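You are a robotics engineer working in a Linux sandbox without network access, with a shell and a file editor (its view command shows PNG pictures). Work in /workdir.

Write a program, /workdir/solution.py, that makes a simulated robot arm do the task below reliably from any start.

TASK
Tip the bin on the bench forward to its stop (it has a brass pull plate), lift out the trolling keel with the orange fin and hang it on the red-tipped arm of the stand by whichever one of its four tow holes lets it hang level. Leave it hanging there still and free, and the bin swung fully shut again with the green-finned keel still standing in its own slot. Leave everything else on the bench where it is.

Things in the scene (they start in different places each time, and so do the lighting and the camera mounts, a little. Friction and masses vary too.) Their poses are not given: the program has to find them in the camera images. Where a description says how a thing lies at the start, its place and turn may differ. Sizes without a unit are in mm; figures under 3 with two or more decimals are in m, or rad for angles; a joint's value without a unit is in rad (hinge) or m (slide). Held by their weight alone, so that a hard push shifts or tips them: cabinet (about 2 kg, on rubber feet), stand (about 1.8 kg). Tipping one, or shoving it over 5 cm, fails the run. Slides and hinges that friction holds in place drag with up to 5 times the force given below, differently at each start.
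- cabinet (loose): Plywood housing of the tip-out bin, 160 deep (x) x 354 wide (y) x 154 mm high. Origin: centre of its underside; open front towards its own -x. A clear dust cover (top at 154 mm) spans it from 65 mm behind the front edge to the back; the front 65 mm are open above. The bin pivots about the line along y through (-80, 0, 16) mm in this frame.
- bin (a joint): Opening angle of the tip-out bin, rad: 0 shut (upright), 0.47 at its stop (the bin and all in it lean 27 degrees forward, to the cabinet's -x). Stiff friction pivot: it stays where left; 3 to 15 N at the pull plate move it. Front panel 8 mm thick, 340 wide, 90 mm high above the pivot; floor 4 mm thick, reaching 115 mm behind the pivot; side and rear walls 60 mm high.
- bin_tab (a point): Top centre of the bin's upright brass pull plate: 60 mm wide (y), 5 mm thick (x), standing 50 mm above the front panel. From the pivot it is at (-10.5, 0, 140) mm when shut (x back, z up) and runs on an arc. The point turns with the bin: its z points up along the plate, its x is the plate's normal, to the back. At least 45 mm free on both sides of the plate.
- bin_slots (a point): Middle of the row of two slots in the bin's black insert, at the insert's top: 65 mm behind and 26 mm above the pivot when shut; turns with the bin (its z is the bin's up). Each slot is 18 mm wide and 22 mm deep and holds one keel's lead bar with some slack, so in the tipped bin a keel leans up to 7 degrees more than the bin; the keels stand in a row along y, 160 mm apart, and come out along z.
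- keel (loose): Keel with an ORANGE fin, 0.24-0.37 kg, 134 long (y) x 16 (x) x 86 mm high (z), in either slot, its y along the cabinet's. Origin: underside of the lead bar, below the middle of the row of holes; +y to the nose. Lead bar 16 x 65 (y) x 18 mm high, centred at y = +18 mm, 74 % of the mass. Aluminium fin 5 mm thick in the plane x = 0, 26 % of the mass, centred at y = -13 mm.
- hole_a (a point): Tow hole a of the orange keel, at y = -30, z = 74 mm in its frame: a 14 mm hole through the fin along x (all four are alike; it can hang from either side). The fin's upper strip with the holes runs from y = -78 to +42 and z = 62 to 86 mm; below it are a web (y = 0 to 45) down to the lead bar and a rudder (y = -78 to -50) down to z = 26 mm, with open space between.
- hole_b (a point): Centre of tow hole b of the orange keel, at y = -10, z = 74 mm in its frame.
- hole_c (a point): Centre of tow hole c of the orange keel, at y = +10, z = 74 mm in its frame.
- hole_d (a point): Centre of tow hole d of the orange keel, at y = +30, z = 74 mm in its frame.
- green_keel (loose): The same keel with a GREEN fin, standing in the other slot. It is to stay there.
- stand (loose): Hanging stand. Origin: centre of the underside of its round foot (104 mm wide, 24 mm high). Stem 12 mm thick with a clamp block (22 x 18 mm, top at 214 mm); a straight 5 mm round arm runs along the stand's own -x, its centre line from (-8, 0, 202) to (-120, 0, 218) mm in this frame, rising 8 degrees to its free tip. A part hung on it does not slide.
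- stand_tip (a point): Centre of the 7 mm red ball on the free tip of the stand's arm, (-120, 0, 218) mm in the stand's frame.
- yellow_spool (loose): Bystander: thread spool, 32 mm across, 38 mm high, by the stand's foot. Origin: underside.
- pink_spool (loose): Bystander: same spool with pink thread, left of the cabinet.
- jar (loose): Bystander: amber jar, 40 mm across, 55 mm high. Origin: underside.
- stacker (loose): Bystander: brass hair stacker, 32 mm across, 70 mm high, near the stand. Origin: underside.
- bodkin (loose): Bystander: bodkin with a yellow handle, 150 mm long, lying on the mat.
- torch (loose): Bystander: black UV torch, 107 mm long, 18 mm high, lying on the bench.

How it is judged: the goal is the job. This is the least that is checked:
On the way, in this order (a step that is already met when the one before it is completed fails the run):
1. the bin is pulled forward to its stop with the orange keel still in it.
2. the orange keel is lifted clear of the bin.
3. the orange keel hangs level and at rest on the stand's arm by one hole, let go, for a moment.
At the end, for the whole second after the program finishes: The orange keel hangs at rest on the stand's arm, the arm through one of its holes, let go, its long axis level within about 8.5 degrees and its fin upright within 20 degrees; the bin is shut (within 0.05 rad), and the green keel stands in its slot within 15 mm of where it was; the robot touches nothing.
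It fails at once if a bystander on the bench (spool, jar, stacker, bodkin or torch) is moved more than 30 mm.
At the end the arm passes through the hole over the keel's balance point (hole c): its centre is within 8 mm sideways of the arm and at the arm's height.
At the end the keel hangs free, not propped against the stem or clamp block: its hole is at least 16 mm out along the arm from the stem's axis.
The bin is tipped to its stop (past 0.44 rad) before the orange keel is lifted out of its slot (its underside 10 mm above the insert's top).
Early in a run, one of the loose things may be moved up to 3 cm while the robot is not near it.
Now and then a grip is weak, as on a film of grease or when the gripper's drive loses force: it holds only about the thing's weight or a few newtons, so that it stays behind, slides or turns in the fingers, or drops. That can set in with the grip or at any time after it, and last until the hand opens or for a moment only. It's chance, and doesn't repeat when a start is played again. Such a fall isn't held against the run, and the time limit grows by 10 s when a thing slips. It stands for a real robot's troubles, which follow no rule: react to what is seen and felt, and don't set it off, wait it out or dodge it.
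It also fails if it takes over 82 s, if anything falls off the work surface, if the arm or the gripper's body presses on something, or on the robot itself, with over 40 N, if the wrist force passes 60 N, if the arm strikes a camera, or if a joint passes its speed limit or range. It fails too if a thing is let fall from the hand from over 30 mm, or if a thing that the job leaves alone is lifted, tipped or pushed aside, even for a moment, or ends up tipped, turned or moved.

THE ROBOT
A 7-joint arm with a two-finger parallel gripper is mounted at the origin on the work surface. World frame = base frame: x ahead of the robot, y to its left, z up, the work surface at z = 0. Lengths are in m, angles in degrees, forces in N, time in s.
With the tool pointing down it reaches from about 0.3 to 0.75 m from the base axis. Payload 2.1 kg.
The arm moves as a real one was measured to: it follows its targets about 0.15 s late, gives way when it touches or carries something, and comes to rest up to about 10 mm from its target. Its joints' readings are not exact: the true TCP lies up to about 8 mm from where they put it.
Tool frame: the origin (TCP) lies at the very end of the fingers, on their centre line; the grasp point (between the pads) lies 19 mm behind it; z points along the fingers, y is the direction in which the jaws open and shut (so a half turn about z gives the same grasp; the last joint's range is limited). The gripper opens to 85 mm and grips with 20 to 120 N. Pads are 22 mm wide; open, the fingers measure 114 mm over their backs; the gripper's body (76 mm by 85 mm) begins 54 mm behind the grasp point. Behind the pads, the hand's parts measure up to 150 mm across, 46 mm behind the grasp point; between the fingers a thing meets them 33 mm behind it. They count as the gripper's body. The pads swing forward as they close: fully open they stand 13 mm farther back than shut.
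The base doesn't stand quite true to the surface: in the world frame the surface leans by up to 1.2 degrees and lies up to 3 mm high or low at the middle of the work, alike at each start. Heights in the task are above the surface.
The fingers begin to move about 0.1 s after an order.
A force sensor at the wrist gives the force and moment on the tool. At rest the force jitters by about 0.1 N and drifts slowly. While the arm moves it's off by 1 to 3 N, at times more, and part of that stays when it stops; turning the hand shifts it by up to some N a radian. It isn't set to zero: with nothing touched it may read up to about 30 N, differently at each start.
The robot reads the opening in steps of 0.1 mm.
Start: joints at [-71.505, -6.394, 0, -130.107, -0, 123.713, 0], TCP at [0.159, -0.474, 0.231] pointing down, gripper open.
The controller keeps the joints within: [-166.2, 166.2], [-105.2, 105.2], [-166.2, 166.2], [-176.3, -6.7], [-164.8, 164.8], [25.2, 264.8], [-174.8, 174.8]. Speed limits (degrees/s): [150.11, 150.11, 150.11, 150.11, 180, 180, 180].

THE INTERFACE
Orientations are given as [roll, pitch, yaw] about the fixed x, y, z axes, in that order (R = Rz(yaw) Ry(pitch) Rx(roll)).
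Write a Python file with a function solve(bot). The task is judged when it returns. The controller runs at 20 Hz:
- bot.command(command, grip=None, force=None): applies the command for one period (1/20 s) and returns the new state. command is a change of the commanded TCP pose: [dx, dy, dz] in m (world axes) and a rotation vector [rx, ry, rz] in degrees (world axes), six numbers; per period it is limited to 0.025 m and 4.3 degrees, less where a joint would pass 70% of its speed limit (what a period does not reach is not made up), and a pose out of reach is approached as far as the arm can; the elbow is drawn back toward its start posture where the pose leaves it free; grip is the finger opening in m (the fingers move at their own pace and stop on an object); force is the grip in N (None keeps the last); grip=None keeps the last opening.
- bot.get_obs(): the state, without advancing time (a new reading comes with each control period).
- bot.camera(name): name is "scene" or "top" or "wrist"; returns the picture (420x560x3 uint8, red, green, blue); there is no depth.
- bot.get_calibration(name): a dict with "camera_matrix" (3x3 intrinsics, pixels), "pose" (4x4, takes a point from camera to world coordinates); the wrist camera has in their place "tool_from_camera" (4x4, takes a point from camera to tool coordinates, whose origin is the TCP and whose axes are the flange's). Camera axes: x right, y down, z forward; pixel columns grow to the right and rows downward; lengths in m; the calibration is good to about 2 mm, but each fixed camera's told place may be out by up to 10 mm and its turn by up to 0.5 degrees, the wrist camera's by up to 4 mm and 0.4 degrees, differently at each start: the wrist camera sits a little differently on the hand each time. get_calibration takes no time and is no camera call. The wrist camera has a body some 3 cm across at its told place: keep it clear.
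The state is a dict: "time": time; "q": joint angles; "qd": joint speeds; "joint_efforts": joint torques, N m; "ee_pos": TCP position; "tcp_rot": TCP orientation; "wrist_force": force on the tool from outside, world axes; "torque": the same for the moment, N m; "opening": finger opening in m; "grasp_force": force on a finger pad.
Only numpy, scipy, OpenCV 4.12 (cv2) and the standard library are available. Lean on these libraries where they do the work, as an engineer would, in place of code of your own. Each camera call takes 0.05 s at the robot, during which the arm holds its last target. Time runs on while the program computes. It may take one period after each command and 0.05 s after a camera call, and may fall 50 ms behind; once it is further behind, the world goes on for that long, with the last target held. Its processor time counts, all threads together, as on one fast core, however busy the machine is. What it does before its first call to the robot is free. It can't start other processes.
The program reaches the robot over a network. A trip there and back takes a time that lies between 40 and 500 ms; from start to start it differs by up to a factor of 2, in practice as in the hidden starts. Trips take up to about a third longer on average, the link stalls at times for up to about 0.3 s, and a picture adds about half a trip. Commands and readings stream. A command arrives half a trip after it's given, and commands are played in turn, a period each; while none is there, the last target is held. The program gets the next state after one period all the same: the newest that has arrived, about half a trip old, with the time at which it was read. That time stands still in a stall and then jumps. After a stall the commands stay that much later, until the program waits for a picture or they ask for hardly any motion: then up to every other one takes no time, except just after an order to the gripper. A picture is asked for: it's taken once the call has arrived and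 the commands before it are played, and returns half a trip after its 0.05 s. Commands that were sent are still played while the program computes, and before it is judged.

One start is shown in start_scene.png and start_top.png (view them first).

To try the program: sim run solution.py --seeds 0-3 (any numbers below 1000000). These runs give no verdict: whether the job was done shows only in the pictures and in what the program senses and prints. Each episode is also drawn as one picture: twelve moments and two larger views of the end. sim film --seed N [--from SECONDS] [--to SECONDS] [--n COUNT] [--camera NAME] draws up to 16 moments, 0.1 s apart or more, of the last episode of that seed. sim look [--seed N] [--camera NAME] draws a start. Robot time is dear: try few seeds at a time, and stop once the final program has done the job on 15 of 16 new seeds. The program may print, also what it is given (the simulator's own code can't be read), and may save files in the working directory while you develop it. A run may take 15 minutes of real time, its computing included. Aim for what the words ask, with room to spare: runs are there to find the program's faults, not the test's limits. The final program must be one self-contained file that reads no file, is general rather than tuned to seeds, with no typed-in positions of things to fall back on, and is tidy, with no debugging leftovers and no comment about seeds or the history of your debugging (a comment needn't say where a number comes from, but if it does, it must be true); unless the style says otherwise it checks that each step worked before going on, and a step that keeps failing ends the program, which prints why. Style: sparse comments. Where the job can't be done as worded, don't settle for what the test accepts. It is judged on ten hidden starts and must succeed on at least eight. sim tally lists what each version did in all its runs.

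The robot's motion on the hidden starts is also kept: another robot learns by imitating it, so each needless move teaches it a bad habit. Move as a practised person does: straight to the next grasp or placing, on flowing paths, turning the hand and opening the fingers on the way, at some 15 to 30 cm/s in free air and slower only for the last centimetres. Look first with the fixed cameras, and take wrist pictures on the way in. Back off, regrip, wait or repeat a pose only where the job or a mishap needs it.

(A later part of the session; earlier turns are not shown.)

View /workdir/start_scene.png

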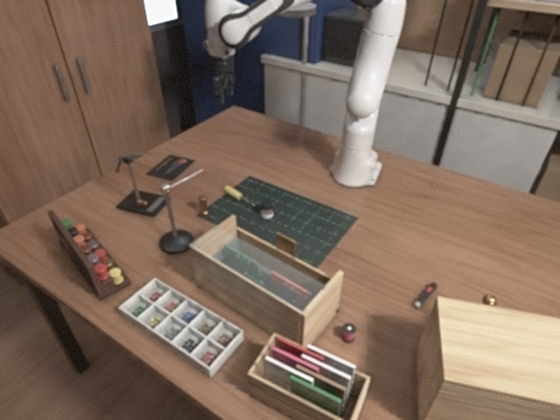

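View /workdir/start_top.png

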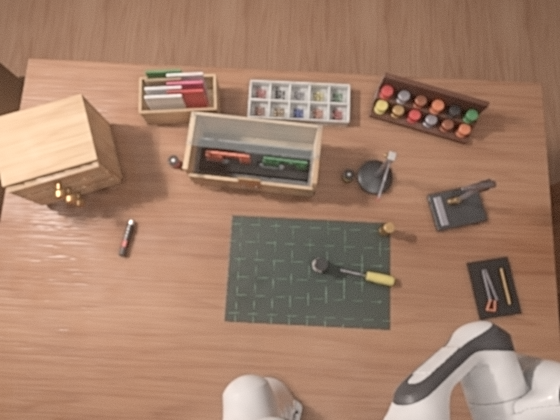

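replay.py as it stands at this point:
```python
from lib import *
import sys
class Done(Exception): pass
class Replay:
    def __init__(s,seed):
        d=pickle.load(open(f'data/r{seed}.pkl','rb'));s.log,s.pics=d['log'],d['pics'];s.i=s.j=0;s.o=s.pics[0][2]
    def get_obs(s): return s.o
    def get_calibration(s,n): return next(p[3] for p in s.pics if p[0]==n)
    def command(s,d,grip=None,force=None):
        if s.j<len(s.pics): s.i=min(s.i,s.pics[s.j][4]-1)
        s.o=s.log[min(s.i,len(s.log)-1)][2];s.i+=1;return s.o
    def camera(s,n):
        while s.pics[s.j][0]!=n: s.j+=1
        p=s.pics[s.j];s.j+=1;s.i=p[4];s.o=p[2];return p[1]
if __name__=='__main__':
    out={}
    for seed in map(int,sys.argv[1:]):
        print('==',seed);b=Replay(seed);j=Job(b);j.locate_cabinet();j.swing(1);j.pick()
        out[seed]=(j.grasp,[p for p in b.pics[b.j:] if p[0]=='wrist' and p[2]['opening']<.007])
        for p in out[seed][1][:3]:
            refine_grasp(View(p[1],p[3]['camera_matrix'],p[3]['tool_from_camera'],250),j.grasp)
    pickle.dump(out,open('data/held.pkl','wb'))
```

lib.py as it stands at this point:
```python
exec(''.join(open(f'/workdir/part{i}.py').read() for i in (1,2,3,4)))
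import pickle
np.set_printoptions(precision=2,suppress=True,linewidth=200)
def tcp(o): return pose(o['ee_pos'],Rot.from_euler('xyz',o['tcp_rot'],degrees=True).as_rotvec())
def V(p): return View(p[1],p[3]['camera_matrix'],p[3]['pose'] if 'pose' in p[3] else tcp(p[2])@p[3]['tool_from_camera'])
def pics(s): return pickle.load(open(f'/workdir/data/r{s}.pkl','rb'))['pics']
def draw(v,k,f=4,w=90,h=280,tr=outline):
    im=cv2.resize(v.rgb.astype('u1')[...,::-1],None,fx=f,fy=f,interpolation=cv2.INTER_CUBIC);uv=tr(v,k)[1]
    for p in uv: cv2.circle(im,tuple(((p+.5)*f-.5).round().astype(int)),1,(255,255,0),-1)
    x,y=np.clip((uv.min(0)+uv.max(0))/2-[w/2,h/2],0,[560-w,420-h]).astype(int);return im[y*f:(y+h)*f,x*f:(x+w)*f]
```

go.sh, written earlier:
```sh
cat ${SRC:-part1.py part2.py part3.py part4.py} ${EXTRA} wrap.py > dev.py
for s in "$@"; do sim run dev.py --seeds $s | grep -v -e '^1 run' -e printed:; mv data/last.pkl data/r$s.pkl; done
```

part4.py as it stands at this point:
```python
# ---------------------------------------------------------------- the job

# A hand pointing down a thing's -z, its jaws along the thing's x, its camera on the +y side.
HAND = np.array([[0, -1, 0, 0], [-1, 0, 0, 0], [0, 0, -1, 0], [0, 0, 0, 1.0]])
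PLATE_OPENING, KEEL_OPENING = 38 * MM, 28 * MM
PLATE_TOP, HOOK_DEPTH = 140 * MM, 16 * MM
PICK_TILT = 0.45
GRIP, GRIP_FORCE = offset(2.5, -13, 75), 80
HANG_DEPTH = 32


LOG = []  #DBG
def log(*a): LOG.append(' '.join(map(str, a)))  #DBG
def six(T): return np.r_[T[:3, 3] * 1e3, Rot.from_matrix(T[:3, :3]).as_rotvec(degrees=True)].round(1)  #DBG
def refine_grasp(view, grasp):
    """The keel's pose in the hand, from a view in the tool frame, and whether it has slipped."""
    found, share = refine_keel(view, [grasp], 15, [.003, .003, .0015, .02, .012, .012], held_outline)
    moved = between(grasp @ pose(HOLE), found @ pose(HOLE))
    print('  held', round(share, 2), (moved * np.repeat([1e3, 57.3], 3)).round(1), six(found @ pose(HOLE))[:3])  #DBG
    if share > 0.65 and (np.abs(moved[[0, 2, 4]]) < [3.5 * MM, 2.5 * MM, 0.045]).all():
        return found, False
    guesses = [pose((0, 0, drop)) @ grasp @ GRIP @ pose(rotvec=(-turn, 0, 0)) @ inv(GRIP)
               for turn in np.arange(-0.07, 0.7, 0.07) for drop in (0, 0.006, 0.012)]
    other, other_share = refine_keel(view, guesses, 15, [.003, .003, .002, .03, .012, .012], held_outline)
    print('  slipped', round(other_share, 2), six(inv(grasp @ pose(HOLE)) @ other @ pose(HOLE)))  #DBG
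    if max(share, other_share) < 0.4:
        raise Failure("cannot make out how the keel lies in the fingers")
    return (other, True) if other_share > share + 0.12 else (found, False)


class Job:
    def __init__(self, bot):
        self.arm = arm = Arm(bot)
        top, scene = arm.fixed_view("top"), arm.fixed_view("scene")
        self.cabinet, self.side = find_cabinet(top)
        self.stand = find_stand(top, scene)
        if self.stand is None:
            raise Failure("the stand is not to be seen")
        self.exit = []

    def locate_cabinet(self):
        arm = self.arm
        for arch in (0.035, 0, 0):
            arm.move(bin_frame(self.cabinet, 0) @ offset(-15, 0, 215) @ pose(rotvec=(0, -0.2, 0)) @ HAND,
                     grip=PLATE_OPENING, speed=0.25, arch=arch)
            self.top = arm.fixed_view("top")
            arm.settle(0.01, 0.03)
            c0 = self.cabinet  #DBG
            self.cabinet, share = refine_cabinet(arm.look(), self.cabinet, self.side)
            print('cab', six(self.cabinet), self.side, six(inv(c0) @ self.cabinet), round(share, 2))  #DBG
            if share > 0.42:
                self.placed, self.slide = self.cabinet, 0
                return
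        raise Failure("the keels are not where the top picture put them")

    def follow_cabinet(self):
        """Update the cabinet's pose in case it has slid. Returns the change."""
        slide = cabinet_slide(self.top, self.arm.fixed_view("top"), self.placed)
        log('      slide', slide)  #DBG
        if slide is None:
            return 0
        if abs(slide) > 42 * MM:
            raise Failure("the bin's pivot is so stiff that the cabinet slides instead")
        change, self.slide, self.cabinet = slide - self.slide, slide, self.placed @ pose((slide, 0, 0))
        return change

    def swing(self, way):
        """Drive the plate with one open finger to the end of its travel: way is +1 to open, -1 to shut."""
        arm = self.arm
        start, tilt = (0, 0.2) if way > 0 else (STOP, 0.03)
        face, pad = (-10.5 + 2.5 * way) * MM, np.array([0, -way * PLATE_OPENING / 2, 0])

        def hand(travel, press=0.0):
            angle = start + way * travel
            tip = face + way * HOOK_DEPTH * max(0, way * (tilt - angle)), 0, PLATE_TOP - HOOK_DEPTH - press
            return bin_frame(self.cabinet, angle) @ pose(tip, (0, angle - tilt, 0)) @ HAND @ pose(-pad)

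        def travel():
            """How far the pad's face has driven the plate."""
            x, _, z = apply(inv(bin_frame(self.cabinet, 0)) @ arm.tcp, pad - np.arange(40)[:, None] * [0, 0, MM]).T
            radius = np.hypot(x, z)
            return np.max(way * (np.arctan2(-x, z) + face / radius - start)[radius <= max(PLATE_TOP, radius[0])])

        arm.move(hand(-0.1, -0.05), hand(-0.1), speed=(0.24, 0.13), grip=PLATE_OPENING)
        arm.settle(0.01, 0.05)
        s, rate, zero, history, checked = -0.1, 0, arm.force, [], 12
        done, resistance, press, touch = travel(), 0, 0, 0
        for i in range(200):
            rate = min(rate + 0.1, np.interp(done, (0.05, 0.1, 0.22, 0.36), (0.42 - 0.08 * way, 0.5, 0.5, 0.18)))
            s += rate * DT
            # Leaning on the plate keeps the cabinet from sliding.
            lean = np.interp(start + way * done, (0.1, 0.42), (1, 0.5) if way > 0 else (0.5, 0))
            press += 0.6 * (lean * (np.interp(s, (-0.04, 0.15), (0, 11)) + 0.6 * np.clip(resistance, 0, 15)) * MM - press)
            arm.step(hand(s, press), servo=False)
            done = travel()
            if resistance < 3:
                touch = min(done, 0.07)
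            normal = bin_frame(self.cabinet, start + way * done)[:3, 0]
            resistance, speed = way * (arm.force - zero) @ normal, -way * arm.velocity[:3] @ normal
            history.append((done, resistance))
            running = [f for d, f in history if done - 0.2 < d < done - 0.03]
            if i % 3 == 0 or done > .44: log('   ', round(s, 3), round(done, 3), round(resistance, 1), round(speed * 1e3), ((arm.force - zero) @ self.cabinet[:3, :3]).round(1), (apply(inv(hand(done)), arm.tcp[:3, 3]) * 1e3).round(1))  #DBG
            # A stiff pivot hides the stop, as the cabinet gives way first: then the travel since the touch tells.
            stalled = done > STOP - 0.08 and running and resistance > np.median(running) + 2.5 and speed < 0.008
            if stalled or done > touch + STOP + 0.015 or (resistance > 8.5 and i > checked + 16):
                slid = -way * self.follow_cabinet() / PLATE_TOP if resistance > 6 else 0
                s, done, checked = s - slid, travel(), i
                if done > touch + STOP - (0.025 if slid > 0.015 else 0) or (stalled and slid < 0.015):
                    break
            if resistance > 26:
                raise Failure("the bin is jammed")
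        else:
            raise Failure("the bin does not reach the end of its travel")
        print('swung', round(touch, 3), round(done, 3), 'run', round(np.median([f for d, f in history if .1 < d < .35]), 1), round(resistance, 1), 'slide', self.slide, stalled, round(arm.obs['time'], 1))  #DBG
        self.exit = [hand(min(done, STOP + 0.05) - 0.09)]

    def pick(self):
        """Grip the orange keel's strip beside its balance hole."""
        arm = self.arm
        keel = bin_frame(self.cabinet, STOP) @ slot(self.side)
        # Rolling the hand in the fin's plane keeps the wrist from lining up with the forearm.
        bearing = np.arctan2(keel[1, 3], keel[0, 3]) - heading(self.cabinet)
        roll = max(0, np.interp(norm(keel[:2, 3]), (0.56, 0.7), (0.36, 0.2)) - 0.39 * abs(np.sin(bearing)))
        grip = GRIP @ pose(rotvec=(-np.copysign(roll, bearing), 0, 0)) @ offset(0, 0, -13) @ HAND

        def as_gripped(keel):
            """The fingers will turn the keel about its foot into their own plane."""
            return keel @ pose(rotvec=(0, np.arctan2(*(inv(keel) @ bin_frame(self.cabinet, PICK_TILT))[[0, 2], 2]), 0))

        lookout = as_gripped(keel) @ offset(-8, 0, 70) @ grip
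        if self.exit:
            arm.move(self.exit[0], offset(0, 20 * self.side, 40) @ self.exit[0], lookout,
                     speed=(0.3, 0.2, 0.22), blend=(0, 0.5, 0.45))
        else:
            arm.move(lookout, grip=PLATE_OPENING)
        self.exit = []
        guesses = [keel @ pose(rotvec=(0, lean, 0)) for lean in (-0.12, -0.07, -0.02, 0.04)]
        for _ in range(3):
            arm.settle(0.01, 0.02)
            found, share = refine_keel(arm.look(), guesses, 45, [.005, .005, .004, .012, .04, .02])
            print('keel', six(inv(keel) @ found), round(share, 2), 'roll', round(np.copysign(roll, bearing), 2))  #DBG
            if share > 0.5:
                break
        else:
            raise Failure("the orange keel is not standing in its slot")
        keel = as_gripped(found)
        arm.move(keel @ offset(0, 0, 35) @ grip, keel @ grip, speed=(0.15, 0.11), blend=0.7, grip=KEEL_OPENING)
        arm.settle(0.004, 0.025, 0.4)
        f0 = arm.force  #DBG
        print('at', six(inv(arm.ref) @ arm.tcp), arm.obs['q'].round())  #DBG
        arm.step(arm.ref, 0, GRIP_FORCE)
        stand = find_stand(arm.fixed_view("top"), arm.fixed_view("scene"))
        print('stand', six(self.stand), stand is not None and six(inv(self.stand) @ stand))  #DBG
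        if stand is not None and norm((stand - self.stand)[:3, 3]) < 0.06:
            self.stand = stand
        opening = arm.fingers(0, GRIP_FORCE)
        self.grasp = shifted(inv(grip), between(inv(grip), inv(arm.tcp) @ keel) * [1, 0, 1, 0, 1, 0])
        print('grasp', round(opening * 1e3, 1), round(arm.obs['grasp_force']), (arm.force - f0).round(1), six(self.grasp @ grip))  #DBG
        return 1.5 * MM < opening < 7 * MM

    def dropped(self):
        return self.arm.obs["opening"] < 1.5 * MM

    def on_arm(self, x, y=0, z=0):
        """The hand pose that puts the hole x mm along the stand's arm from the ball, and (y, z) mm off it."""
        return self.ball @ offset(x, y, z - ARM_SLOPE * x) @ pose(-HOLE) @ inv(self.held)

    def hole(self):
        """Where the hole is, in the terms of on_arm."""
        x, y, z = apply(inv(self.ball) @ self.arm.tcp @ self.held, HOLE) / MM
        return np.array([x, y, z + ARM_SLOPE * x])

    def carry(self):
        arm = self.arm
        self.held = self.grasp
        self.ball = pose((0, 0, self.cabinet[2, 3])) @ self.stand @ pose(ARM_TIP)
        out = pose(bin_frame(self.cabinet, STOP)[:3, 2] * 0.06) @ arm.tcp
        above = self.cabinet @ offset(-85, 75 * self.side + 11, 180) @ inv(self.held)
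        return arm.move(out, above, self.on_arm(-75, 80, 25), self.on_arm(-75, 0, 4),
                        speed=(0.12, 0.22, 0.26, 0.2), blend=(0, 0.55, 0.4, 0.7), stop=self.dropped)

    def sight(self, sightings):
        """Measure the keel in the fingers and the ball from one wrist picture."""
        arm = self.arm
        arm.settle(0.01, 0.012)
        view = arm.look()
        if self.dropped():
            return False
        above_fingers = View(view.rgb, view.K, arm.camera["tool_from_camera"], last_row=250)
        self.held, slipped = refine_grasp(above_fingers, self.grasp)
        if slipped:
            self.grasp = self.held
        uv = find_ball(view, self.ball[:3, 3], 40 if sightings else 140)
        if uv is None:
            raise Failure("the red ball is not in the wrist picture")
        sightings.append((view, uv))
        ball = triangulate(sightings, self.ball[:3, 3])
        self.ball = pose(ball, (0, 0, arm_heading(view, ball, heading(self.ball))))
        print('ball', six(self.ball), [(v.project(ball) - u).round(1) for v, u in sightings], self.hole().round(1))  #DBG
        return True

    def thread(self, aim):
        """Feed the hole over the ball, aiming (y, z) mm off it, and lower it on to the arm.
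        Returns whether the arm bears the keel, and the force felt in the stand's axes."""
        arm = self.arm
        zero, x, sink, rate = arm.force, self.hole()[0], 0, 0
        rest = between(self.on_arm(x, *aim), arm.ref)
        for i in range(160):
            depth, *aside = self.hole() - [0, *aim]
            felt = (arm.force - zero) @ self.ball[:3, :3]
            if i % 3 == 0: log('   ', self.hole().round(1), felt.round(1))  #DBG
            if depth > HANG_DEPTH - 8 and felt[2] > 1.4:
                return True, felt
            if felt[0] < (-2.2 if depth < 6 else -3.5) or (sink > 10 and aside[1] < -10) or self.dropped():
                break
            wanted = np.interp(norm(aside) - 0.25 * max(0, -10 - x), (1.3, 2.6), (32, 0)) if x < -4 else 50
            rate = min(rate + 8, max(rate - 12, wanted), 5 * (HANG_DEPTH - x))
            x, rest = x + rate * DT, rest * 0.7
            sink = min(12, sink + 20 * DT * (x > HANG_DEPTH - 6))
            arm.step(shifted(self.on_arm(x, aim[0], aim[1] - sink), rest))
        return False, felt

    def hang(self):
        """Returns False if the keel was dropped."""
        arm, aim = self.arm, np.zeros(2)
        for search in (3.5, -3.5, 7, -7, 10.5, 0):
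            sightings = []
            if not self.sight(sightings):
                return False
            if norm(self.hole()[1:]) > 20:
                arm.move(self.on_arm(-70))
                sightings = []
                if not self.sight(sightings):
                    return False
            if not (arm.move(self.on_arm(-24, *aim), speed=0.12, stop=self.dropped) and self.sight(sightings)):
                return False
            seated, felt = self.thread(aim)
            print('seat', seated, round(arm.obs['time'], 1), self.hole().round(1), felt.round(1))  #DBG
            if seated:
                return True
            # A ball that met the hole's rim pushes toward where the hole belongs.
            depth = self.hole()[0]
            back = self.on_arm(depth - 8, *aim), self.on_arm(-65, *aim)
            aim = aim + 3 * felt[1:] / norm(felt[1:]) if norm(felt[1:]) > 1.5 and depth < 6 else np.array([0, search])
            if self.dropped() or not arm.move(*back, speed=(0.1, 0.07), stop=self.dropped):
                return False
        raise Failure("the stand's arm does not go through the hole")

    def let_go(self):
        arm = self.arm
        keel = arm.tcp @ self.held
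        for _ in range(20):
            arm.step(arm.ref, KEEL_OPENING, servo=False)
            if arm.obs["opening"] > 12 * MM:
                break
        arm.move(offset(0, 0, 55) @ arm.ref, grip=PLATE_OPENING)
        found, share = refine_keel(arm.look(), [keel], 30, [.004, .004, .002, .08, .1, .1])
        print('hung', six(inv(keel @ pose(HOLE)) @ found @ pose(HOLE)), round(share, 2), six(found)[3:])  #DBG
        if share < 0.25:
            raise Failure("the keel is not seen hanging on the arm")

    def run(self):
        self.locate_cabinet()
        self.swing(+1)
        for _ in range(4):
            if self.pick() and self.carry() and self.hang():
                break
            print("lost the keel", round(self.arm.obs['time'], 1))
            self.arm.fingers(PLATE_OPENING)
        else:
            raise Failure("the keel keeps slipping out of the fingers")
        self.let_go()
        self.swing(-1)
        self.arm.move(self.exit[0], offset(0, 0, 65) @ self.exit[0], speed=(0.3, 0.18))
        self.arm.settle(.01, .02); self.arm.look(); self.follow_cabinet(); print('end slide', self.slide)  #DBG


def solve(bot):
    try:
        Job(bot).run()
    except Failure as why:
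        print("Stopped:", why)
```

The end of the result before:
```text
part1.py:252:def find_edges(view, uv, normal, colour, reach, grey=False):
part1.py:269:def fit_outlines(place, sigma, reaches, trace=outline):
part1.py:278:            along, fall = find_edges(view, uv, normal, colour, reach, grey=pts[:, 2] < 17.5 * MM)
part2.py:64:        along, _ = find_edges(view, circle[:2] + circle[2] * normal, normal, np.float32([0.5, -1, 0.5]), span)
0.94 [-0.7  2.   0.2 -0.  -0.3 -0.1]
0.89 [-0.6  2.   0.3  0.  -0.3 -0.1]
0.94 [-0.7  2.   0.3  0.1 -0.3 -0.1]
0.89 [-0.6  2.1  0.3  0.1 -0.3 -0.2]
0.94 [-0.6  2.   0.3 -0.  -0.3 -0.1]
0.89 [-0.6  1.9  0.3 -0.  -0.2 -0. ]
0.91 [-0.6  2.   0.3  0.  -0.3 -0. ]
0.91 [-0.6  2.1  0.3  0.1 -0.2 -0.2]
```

```bash
cd /workdir && python3 - <<'E'
p=open('part4.py').read()
old=p[p.index("    guesses = [pose((0, 0, drop))"):p.index("    other, other_share")]
p=p.replace(old,'''    # A slipping keel is either held back by its slot or swings nose down, sinking more the farther it turns.
    slips = [(0, drop) for drop in (5, 10, 15)] + [(turn, 12 * turn) for turn in np.arange(0.04, 0.7, 0.06)]
    slips += [(turn, 12 * turn + 7) for turn in np.arange(0.25, 0.7, 0.06)]
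    guesses = [offset(0, 0, drop) @ grasp @ GRIP @ pose(rotvec=(-turn, 0, 0)) @ inv(GRIP) for turn, drop in slips]
''')
old=p[p.index("    def thread(self"):p.index("    def let_go")]
p=p.replace(old,'''    def thread(self, aim):
        """Feed the hole over the ball, aiming so many mm above it, and lower it on to the arm.
        Returns whether the arm bears the keel."""
        arm = self.arm
        zero, x, sink, rate = arm.force, self.hole()[0], 0, 0
        rest = between(self.on_arm(x, 0, aim), arm.ref)
        for i in range(160):
            depth, *aside = self.hole() - [0, 0, aim]
            felt = (arm.force - zero) @ self.ball[:3, :3]
            if i % 3 == 0: log('   ', self.hole().round(1), felt.round(1))  #DBG
            self.felt = felt  #DBG
            if depth > HANG_DEPTH - 8 and felt[2] > 1.4:
                return True
            if felt[0] < (-2.2 if depth < 6 else -3.5) or (sink > 10 and aside[1] < -10) or self.dropped():
                break
            wanted = np.interp(norm(aside) - 0.25 * max(0, -10 - x), (1.3, 2.6), (32, 0)) if x < -4 else 50
            rate = min(rate + 8, max(rate - 12, wanted), 5 * (HANG_DEPTH - x))
            x, rest = x + rate * DT, rest * 0.7
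            sink = min(12, sink + 20 * DT * (x > HANG_DEPTH - 6))
            arm.step(shifted(self.on_arm(x, 0, aim - sink), rest))
        return False

    def hang(self):
        """Returns False if the keel was dropped."""
        arm = self.arm
        # The height of the hole is what the wrist camera measures worst, so further tries vary it.
        for aim in (0, 4.5, -4.5, 9, -9, 13.5):
            sightings = []
            if not self.sight(sightings):
                return False
            if norm(self.hole()[1:]) > 20:
                arm.move(self.on_arm(-70))
                sightings = []
                if not self.sight(sightings):
                    return False
            if not (arm.move(self.on_arm(-24, 0, aim), speed=0.12, stop=self.dropped) and self.sight(sightings)):
                return False
            seated = self.thread(aim)
            print('seat', seated, round(arm.obs['time'], 1), self.hole().round(1), self.felt.round(1))  #DBG
            if seated:
                return True
            back = self.on_arm(self.hole()[0] - 8, 0, aim), self.on_arm(-65)
            if self.dropped() or not arm.move(*back, speed=(0.1, 0.07), stop=self.dropped):
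                return False
        raise Failure("the stand's arm does not go through the hole")

''')
open('part4.py','w').write(p)
E
python3 replay.py 0 1 4 5 6 7 | grep -e held -e slipp -e ==; bash go.sh 1 20 21 22 23 24 25 26 2>&1
```

```text
== 0
  held 0.77 [-0.3 -2.  -0.4 -0.5 -0.8 -0. ] [-23.6  -2.  -12.2]
  held 0.72 [-0.3 -1.8 -0.1 -0.2 -0.9 -0.3] [-23.6  -1.8 -11.8]
== 1
  held 0.94 [-0.7  2.   0.2 -0.  -0.3 -0.1] [-22.3   2.   -5.4]
  held 0.89 [-0.6  2.   0.3  0.  -0.3 -0.1] [-22.2   2.   -5.4]
  held 0.94 [-0.7  2.   0.3  0.1 -0.3 -0.1] [-22.3   2.   -5.4]
== 4
  held 0.91 [-0.  -0.2 -0.4  0.  -0.3  0.2] [-22.9  -0.2 -17.5]
  held 0.88 [ 0.  -0.2 -0.1  0.  -0.4  0.1] [-22.9  -0.2 -17.2]
== 5
  held 0.73 [ 0.5 -1.5  0.9  0.1 -0.6  0.1] [-20.2  -1.5 -19.3]
  held 0.88 [ 0.4 -1.6  0.5  0.  -0.5  0.1] [-20.3  -1.6 -19.6]
== 6
  held 0.88 [-1.  -1.9 -1.4 -0.2 -0.6 -0.4] [-23.1  -1.9 -18.5]
  held 0.91 [-0.9 -1.8 -0.9 -0.1 -0.8 -0.4] [-22.9  -1.8 -18.1]
== 7
  held 0.91 [-0.1  1.1 -0.5  0.1 -0.4  0.1] [-20.6   1.1 -17. ]
  held 0.88 [-0.1  1.3  1.6 -0.1 -0.5  0.5] [-20.6   1.3 -14.8]
seed 1: ran (26.47 s, 0.12 s of it while the program computed)
  peaks (forces smoothed over 0.04 s; joint_speed as a share of its limit): {'wrist_N': 15.66, 'joint_speed': 0.47}
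    cab [600.8 107.2   6.2  -0.4  -0.2  12.6] -1 [ 16.6 -17.9   6.2  -0.4  -0.1   0.6] 0.61
    swung 0.01 0.495 run 10.3 11.6 slide -0.0005 False 7.4
    keel [-0.9  1.3 -1.4 -0.  -2.   0. ] 0.95 roll -0.26
    at [-0.1  2.2  0.1 -0.7  0.1  0.1] [   7.    9.   -7. -137.   60.  156.   20.]
    stand [ 580.  -347.     0.     0.     0.   -13.5] [0. 0. 0. 0. 0. 0.]
    grasp 3.2 79 [ 0.4  0.5 -1.3] [ 0.3  0.   0.5  0.  -0.1  0. ]
      held 0.94 [-0.7  2.   0.3  0.  -0.3 -0.1] [-22.3   2.   -5.4]
    ball [ 468.5 -337.   224.2    0.     0.   -16.9] [array([0., 0.])] [-86.6  13.5   2.2]
      held 0.91 [-0.6  1.9  0.3 -0.  -0.3  0. ] [-22.3   1.9  -5.4]
    ball [ 470.2 -337.   221.2    0.     0.   -16.3] [array([ 0.6, -2.1]), array([-0. ,  0.1])] [-24.7   0.6   3.2]
    seat True 18.2 [31.2  0.2 -2.9] [-0.1  0.4  4.2]
    hung [ 1.2  0.3  0.3 -0.3 -2.3 -2. ] 0.71 [ -0.5  -2.3 -18.4]
    swung 0.07 0.466 run 3.2 6.7 slide 0.0 True 23.6
    end slide 0.0
seed 1 drawn, picture: /workdir/pics/film_31_1.png
seed 20: ran (26.65 s, 0.12 s of it while the program computed)
  peaks (forces smoothed over 0.04 s; joint_speed as a share of its limit): {'wrist_N': 17.35, 'joint_speed': 0.5}
    cab [616.3  49.    6.4  -0.6  -0.1   2. ] 1 [12.3  2.2  6.4 -0.6 -0.1 -1. ] 0.68
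    swung 0.039 0.519 run 11.5 13.0 slide -0.001 False 7.5
    keel [-0.8  5.   2.6 -0.5 -2.1 -0.6] 0.87 roll 0.23
    at [ 0.7  1.7  0.4 -0.8  0.  -0.2] [   2.   10.   14. -135.  -59.  154.  159.]
    stand [ 568.  -413.     0.     0.     0.     4.5] [ 0.  0.  0.  0.  0. -3.]
    grasp 3.2 80 [-5.7 -1.   5.3] [ 0.6  0.  -0.5  0.  -0.1  0. ]
      held 0.76 [-0.3 -0.7  1.  -0.   0.  -0.2] [-22.3  -0.7 -16.9]
    ball [ 447.8 -419.   224.4    0.     0.     3.5] [array([-0.,  0.])] [-74.2   4.7   2.1]
      held 0.85 [ 0.  -0.9 -0.2  0.  -0.3 -0.4] [-21.9  -0.9 -18.2]
    ball [ 447.7 -418.7  224.4    0.     0.     3.9] [array([-0.1, -0.8]), array([0., 0.])] [-24.1   0.6   1.3]
    seat True 18.5 [30.7 -0.7 -4.3] [-0.8  2.   5. ]
    hung [ 1.7 -0.1  3.1 -0.5 -2.5  0.3] 0.66 [-0.3 -2.5  4.2]
    swung -0.044 0.437 run 5.0 9.0 slide -0.002 True 23.9
    end slide -0.002
seed 20 drawn, picture: /workdir/pics/film_32_20.png
seed 21: ran (30.26 s, 0.47 s of it while the program computed)
  peaks (forces smoothed over 0.04 s; joint_speed as a share of its limit): {'wrist_N': 16.97, 'joint_speed': 0.46}
    cab [685.8 117.1  11.   -0.9  -0.3  12.7] 1 [-3.5 -8.5 11.  -0.9 -0.2 -2.3] 0.67
    swung 0.044 0.532 run 12.1 12.5 slide 0.0 False 7.9
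    keel [-3.9  4.9  0.8  0.5 -1.9  0.3] 0.89 roll 0.2
    at [ 0.1  2.   0.6 -0.7 -0.1 -0.1] [  19.   17.   -2. -126.  -48.  162.  140.]
    stand [ 643.  -185.     0.     0.     0.    -1.5] [ 0.   0.   0.   0.   0.  -1.5]
    grasp 3.2 80 [-4.6 -1.6  4.4] [-0.3  0.  -0.2  0.  -0.1  0. ]
    lost the keel 12.5
    keel [-3.5  4.4  0.8  0.3 -2.1  0.2] 0.87 roll 0.2
    at [-0.8  0.4  3.5 -0.4 -0.3  0. ] [  23.   18.   -6. -126.  -46.  164.  139.]
    stand [ 643. -185.    0.    0.    0.   -3.] [ 0.  0.  0.  0.  0. -0.]
    grasp 3.5 80 [-3.  -0.7  1.7] [ 2.5  0.  -3.   0.   0.1  0. ]
      held 0.77 [ 2.2 -0.2 -0.8  0.7  0.9 -0.1] [-18.1  -0.2 -20.4]
    ball [ 512.5 -195.4  229.     0.     0.    -1.8] [array([-0.,  0.])] [-64.9  19.8   7.4]
      held 0.33 [ 2.  -0.2  0.2  0.5  0.2  0. ] [-18.3  -0.2 -19.3]
      slipped 0.88 [ 0.1 -2.5 -7.7 -1.7 -0.3 -0.1]
    ball [ 512.1 -195.2  229.     0.     0.    -1.6] [array([-0., -0.])] [-70.    0.3  -8.3]
      held 0.84 [-0.4 -0.1 -0.9  0.3  0.4 -0.2] [-19.8  -0.2 -12.4]
    ball [ 513.9 -197.2  225.3    0.     0.    -0.8] [array([ 0.1, -0.6]), array([-0.,  0.])] [-22.9   1.6   4.4]
    seat True 22.8 [32.4 -0.2 -7.5] [-0.4  0.   4.1]
    hung [ 1.7 -3.9 -1.9  1.5 -1.4  2.6] 0.5 [ 1.5 -1.3  1.8]
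    swung -0.047 0.433 run 4.8 9.4 slide -0.001 True 27.4
    end slide -0.001
seed 21 drawn, picture: /workdir/pics/film_33_21.png
seed 22: ran (34.33 s, 0.12 s of it while the program computed)
  peaks (forces smoothed over 0.04 s; joint_speed as a share of its limit): {'wrist_N': 18.83, 'joint_speed': 0.42}
    cab [603.6 181.7   4.   -0.2  -0.1   4.7] 1 [14.2  7.8  4.  -0.2 -0.1 -1.3] 0.73
    swung 0.043 0.523 run 11.6 12.6 slide -0.001 False 8.3
    keel [-6.5  0.1 -2.3  0.2  1.2  0.2] 0.72 roll 0.14
    at [ 2.7  2.7 -1.1 -0.7  0.2 -0.1] [  22.   13.    5. -132.  -53.  157.  160.]
    stand [ 565. -233.    0.    0.    0.   -9.] [0.  0.  0.  0.  0.  1.5]
    grasp 3.5 79 [-2.1 -1.1  2.9] [-2.1  0.   2.   0.  -0.2  0. ]
      held 0.72 [-2.6 -0.7 -1.6  0.1 -0.6 -0.1] [-27.5  -0.7 -14.9]
    ball [ 447.4 -221.   222.     0.     0.    -8.7] [array([0., 0.])] [-77.2   7.6   6.1]
      held 0.8 [-2.5 -0.6 -1.2  0.2 -1.   0. ] [-27.4  -0.6 -14.5]
    ball [ 447.9 -220.7  220.8    0.     0.    -8.3] [array([-0. , -2.1]), array([0. , 0.1])] [-23.   -0.4  -1.1]
    seat False 18.4 [-5.1 -0.2  0.3] [-2.5  0.1 -0.5]
      held 0.67 [-2.4 -0.6 -1.1  0.2 -0.9 -0.1] [-27.4  -0.6 -14.3]
    ball [ 447.7 -221.2  220.8    0.     0.    -8.7] [array([0., 0.])] [-66.5   1.    1. ]
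      held 0.7 [-2.7 -0.7 -0.9 -0.  -0.7  0.1] [-27.6  -0.7 -14.2]
    ball [ 447.9 -221.3  220.2    0.     0.    -8.3] [array([-0. , -0.4]), array([0., 0.])] [-21.1  -0.5   2.5]
    seat False 22.0 [-6.1  0.4  4.6] [-3.4  0.3  1.8]
      held 0.76 [-2.6 -0.6 -0.9 -0.  -0.8 -0. ] [-27.5  -0.6 -14.2]
    ball [ 448.  -221.1  220.2    0.     0.    -8.5] [array([-0.,  0.])] [-65.7  -1.2   1.2]
      held 0.69 [-2.5 -0.6 -1.3  0.2 -0.8 -0.2] [-27.5  -0.6 -14.6]
    ball [ 448.2 -220.8  219.3    0.     0.    -8.5] [array([-0.4, -1.8]), array([0. , 0.1])] [-20.    1.9  -5.6]
    seat True 26.4 [29.6 -0.7 -7.3] [-0.8  1.8  4.7]
    hung [ 2.7 -1.1  3.2 -2.4 -0.5 -0.5] 0.58 [-2.3 -0.4 -9.1]
    swung -0.049 0.432 run 4.7 8.7 slide -0.0015 True 31.5
    end slide -0.002
seed 22 drawn, picture: /workdir/pics/film_34_22.png
seed 23: ran (26.37 s, 0.1 s of it while the program computed)
  peaks (forces smoothed over 0.04 s; joint_speed as a share of its limit): {'wrist_N': 17.29, 'joint_speed': 0.43}
    cab [562.6  78.    9.2  -0.6  -0.2  -3.7] 1 [11.9  3.8  9.2 -0.6 -0.2 -0.7] 0.69
    swung 0.043 0.515 run 11.7 12.2 slide -0.003 False 7.7
    keel [-2.   6.4  1.5  0.2 -2.  -0.2] 0.82 roll 0.21
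    at [ 0.1  1.   2.1 -0.8  0.  -0.2] [  -4.    7.   26. -139.  -58.  151.  168.]
    stand [ 568. -284.    0.    0.    0.    3.] [-0.  0.  0.  0.  0.  0.]
    grasp 3.2 80 [-4.9 -0.7  3.4] [ 1.5  0.  -1.7  0.  -0.1  0. ]
      held 0.92 [ 0.1 -0.8  0.1 -0.1 -0.4  0.3] [-21.1  -0.8 -18.5]
    ball [ 448.8 -293.   227.2    0.     0.     3.4] [array([-0., -0.])] [-74.2   2.3   4.5]
      held 0.7 [ 0.1 -0.7  0.  -0.3 -0.4  0.6] [-21.1  -0.7 -18.6]
    ball [ 449.8 -293.5  224.9    0.     0.     3.4] [array([-0.2, -1.7]), array([0. , 0.1])] [-24.8   1.3   2.1]
    seat True 18.4 [30.4  0.  -3.2] [-1.   2.2  4.7]
    hung [ 2.9  0.   2.1 -0.8 -2.7  2.8] 0.8 [-0.7 -2.7  6.2]
    swung -0.032 0.44 run 4.5 7.0 slide -0.003 True 23.6
    end slide -0.003
seed 23 drawn, picture: /workdir/pics/film_35_23.png
seed 24: ran (35.33 s, 0.17 s of it while the program computed)
  peaks (forces smoothed over 0.04 s; joint_speed as a share of its limit): {'wrist_N': 16.83, 'joint_speed': 0.53}
    cab [622.8  65.4   4.3   0.1  -0.1   1.2] -1 [ 17.8 -10.1   4.3   0.1  -0.1   1.2] 0.63
    swung 0.013 0.492 run 11.7 12.1 slide -0.001 False 7.5
    keel [-2.2  3.2 -5.1  0.1 -1.8  0.2] 0.67 roll -0.3
    at [ 0.3  2.5 -0.1 -0.8  0.2  0. ] [   5.   11.   -8. -136.   66.  158.   22.]
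    stand [ 562. -284.    0.    0.    0.  -18.] [ 0. -0.  0.  0.  0. -3.]
    grasp 3.7 79 [ 0.9  0.3 -1.4] [-0.1  0.   0.   0.  -0.1  0. ]
      held 0.87 [-1.3  3.1  0.2  0.1 -1.4  0.3] [-23.    3.1  -5. ]
    ball [ 453.4 -260.6  222.3    0.     0.   -19.4] [array([0., 0.])] [-89.7  21.6   2.4]
      held 0.91 [-1.3  3.2  0.2  0.1 -1.2  0.4] [-23.    3.2  -5. ]
    ball [ 453.5 -260.9  222.3    0.     0.   -19.4] [array([0., 0.])] [-68.9   0.1  -1.1]
      held 0.79 [-1.2  3.2  0.2  0.2 -0.9  0.3] [-22.9   3.2  -4.9]
    ball [ 454.5 -261.   219.8    0.     0.   -19.6] [array([ 0.1, -0.7]), array([-0.,  0.])] [-23.8  -0.7   1.3]
    seat False 18.0 [-6.2  0.3  0.2] [-2.9  0.2 -0.4]
      held 0.75 [-1.3  3.   0.4 -0.1 -1.4  0.2] [-23.    3.   -4.8]
    ball [ 453.7 -261.9  219.8    0.     0.   -19. ] [array([ 0., -0.])] [-65.1   2.4   1.2]
      held 0.79 [-1.2  3.2  0.1  0.1 -0.9  0.3] [-22.9   3.2  -5. ]
    ball [ 454.2 -261.7  218.7    0.     0.   -19.4] [array([ 0., -1.]), array([-0. ,  0.1])] [-22.6  -1.2   3.9]
    seat False 21.9 [-6.8  1.   5.8] [-3.7 -0.5  1.6]
      held 0.86 [-1.2  3.2  0.2  0.3 -0.9  0.3] [-22.9   3.2  -4.9]
    ball [ 461.6 -267.2  218.7    0.     0.   -18.2] [array([ 0., -0.])] [-74.7   5.1  -1.5]
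      held 0.86 [-1.2  3.2  0.3  0.3 -0.8  0.4] [-22.9   3.2  -4.8]
    ball [ 461.9 -266.7  218.3    0.     0.   -18.2] [array([ 0.1, -1.3]), array([-0. ,  0.1])] [-22.5  -1.   -6.3]
    seat True 27.1 [30.8  0.5 -7. ] [-0.4  1.1  3.7]
    hung [  7.5   0.9  -0.5   2.9  -0.9 -13.5] 0.54 [  2.7  -1.6 -31.8]
    swung -0.012 0.464 run 5.2 8.1 slide -0.002 True 32.3
    end slide -0.002
seed 24 drawn, picture: /workdir/pics/film_36_24.png
seed 25: ran (28.83 s, 0.15 s of it while the program computed)
  peaks (forces smoothed over 0.04 s; joint_speed as a share of its limit): {'wrist_N': 14.16, 'joint_speed': 0.43}
    cab [631.   72.5   7.8  -0.7  -0.2  -2.5] -1 [17.6  1.9  7.8 -0.7 -0.2  0.5] 0.63
    swung 0.015 0.488 run 9.4 9.0 slide 0.0 False 7.1
    keel [-1.   2.9 -3.2  0.3 -1.5 -0.4] 0.88 roll 0.29
    at [-2.7  2.4  3.6 -0.6  0.  -0.2] [  -6.   11.    7. -135.  -66.  159.  156.]
    stand [ 634. -317.    0.    0.    0.   -3.] [0.  0.  0.  0.  0.  1.5]
    grasp 3.5 79 [ 0.4 -0.3 -1.7] [ 1.5  0.  -2.2  0.  -0.   0. ]
    lost the keel 11.3
    keel [-0.7  3.2 -3.   0.  -1.8 -0.2] 0.88 roll 0.29
    at [-2.9 -0.7  4.2 -0.3 -0.1 -0.1] [  -0.   11.    2. -135.  -64.  159.  156.]
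    stand [ 634.  -317.     0.     0.     0.    -1.5] [0. 0. 0. 0. 0. 0.]
    grasp 3.5 79 [-1.1  0.1  0.1] [ 1.3  0.  -3.2  0.   0.   0. ]
      held 0.99 [ 1.   1.9  0.9 -0.3 -1.  -0.3] [-20.    1.9 -20.9]
    ball [ 520.6 -325.3  225.8    0.     0.    -2.9] [array([-0., -0.])] [-86.1   8.    2.9]
      held 0.83 [ 1.   1.9  0.6 -0.3 -1.  -0.3] [-20.1   1.9 -21.3]
    ball [ 520.9 -325.3  225.1    0.     0.    -2.9] [array([-0.1, -1.2]), array([0. , 0.1])] [-24.8   1.1   0.9]
    seat True 20.5 [30.4 -0.7 -4.5] [-0.6  1.2  3.5]
    hung [ 2.   0.7  4.7  0.5 -3.7  2.3] 0.84 [ 0.5 -3.5 -0.5]
    swung 0.07 0.466 run 2.1 5.2 slide 0.0 True 26.1
    end slide 0.0
seed 25 drawn, picture: /workdir/pics/film_37_25.png
seed 26: ran (26.71 s, 0.12 s of it while the program computed)
  peaks (forces smoothed over 0.04 s; joint_speed as a share of its limit): {'wrist_N': 16.53, 'joint_speed': 0.39}
    cab [671.8 150.    9.6  -0.2  -0.2   5.6] 1 [21.8 -9.8  9.6 -0.2 -0.1 -0.4] 0.64
    swung 0.029 0.516 run 12.2 12.6 slide 0.0 False 7.9
    keel [-5.1  5.8  1.7  0.1 -1.5  0.4] 0.84 roll 0.12
    at [ 1.1  2.1 -0.2 -0.7  0.1 -0.1] [  23.   18.   -2. -124.  -42.  161.  145.]
    stand [ 628. -260.    0.    0.    0.   -3.] [-0.2  3.   0.   0.   0.  -3. ]
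    grasp 3.1 79 [-1.9 -0.3  1.7] [-0.8  0.   1.   0.  -0.2  0. ]
      held 0.74 [ 0.1 -0.  -0.5 -0.2 -0.4  0.3] [-23.6  -0.  -14.4]
    ball [ 520.3 -261.7  227.6    0.     0.    -5.8] [array([-0., -0.])] [-89.2  17.    2.3]
      held 0.77 [ 0.1  0.4 -0.3  0.4 -0.4  0.1] [-23.6   0.4 -14.2]
    ball [ 521.9 -262.6  224.8    0.     0.    -4.4] [array([ 0.3, -1.9]), array([-0. ,  0.1])] [-25.4   1.5   1.3]
    seat True 18.6 [31.2  0.2 -3.9] [-0.4  1.3  4. ]
    hung [ 2.2 -2.7  2.  -1.8 -0.8 -1.7] 0.54 [-1.8 -0.5 -6. ]
    swung -0.039 0.442 run 4.3 6.7 slide -0.001 True 23.9
    end slide -0.001
seed 26 drawn, picture: /workdir/pics/film_38_26.png
```

```bash
cd /workdir && cat > t14.py <<'E'
from replay import *
import io,contextlib
_rk=refine_keel;rec=[]
def refine_keel(view,guesses,reach,sigma,trace=outline):
    r=_rk(view,guesses,reach,sigma,trace);rec.append((view,guesses,r));return r
import lib;lib.refine_keel=refine_keel
ims=[];out={}
for seed in (1,20,21,22,23,24,25,26,0,4,5,6,7):
    rec.clear()
    with contextlib.redirect_stdout(io.StringIO()):
        b=Replay(seed);j=Job(b);j.locate_cabinet();j.swing(1);j.pick()
    v,g,(k,sh)=rec[0];out[seed]=(v.rgb.astype('u1'),v.K,v.T,bin_frame(j.cabinet,STOP)@slot(j.side),k,j.side)
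    print(seed,sh,v.project(apply(k,np.array([[2.5,42,86],[2.5,-78,86],[0,-78,26],[0,58,9],[0,-14,17]])*MM)).round().tolist(),six(inv(k)@v.T)[:3])
    if len(ims)<8: ims.append(draw(v,k,3,80,420))
cv2.imwrite('t.png',np.hstack(ims));pickle.dump(out,open('data/pre.pkl','wb'))
E
python3 t14.py
```

View /workdir/t.png

```text
1 0.9530831142710303 [[275.0, 159.0], [272.0, 387.0], [275.0, 344.0], [280.0, 148.0], [278.0, 249.0]] [ 17.5  20.3 287.2]
20 0.8650282266033287 [[276.0, 88.0], [276.0, 304.0], [279.0, 244.0], [282.0, 32.0], [280.0, 154.0]] [ 14.9  76.1 252. ]
21 0.8892505060689505 [[265.0, 95.0], [272.0, 307.0], [274.0, 248.0], [272.0, 40.0], [273.0, 160.0]] [ 18.7  77.4 255.5]
22 0.7159017446249459 [[270.0, 114.0], [275.0, 324.0], [273.0, 267.0], [269.0, 65.0], [271.0, 179.0]] [  8.1  74.5 262.7]
23 0.822770117458743 [[275.0, 89.0], [278.0, 303.0], [281.0, 245.0], [281.0, 36.0], [281.0, 156.0]] [ 17.1  74.8 255.9]
24 0.67018611360711 [[272.0, 161.0], [270.0, 387.0], [273.0, 348.0], [276.0, 154.0], [275.0, 253.0]] [ 18.6  11.8 292.4]
25 0.8825179421229977 [[299.0, 89.0], [292.0, 294.0], [292.0, 233.0], [298.0, 22.0], [294.0, 145.0]] [  4.9  88.4 248.3]
26 0.8360527710287574 [[265.0, 103.0], [271.0, 320.0], [274.0, 264.0], [271.0, 59.0], [273.0, 174.0]] [ 18.4  66.3 261.9]
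0 0.766277262911366 [[282.0, 121.0], [283.0, 342.0], [283.0, 286.0], [284.0, 82.0], [283.0, 195.0]] [ 10.3  61.4 263.6]
4 0.9619735928249272 [[269.0, 104.0], [272.0, 310.0], [273.0, 249.0], [273.0, 41.0], [273.0, 161.0]] [ 14.7  86.  250.4]
5 0.9010964379304711 [[278.0, 92.0], [279.0, 293.0], [281.0, 232.0], [283.0, 22.0], [282.0, 145.0]] [ 14.6  92.2 247.5]
6 0.8461890227385832 [[288.0, 101.0], [288.0, 317.0], [288.0, 258.0], [289.0, 50.0], [288.0, 168.0]] [  9.5  72.7 256. ]
7 0.8211366540601541 [[274.0, 111.0], [276.0, 325.0], [277.0, 270.0], [277.0, 67.0], [277.0, 181.0]] [ 13.4  67.2 265.1]
```

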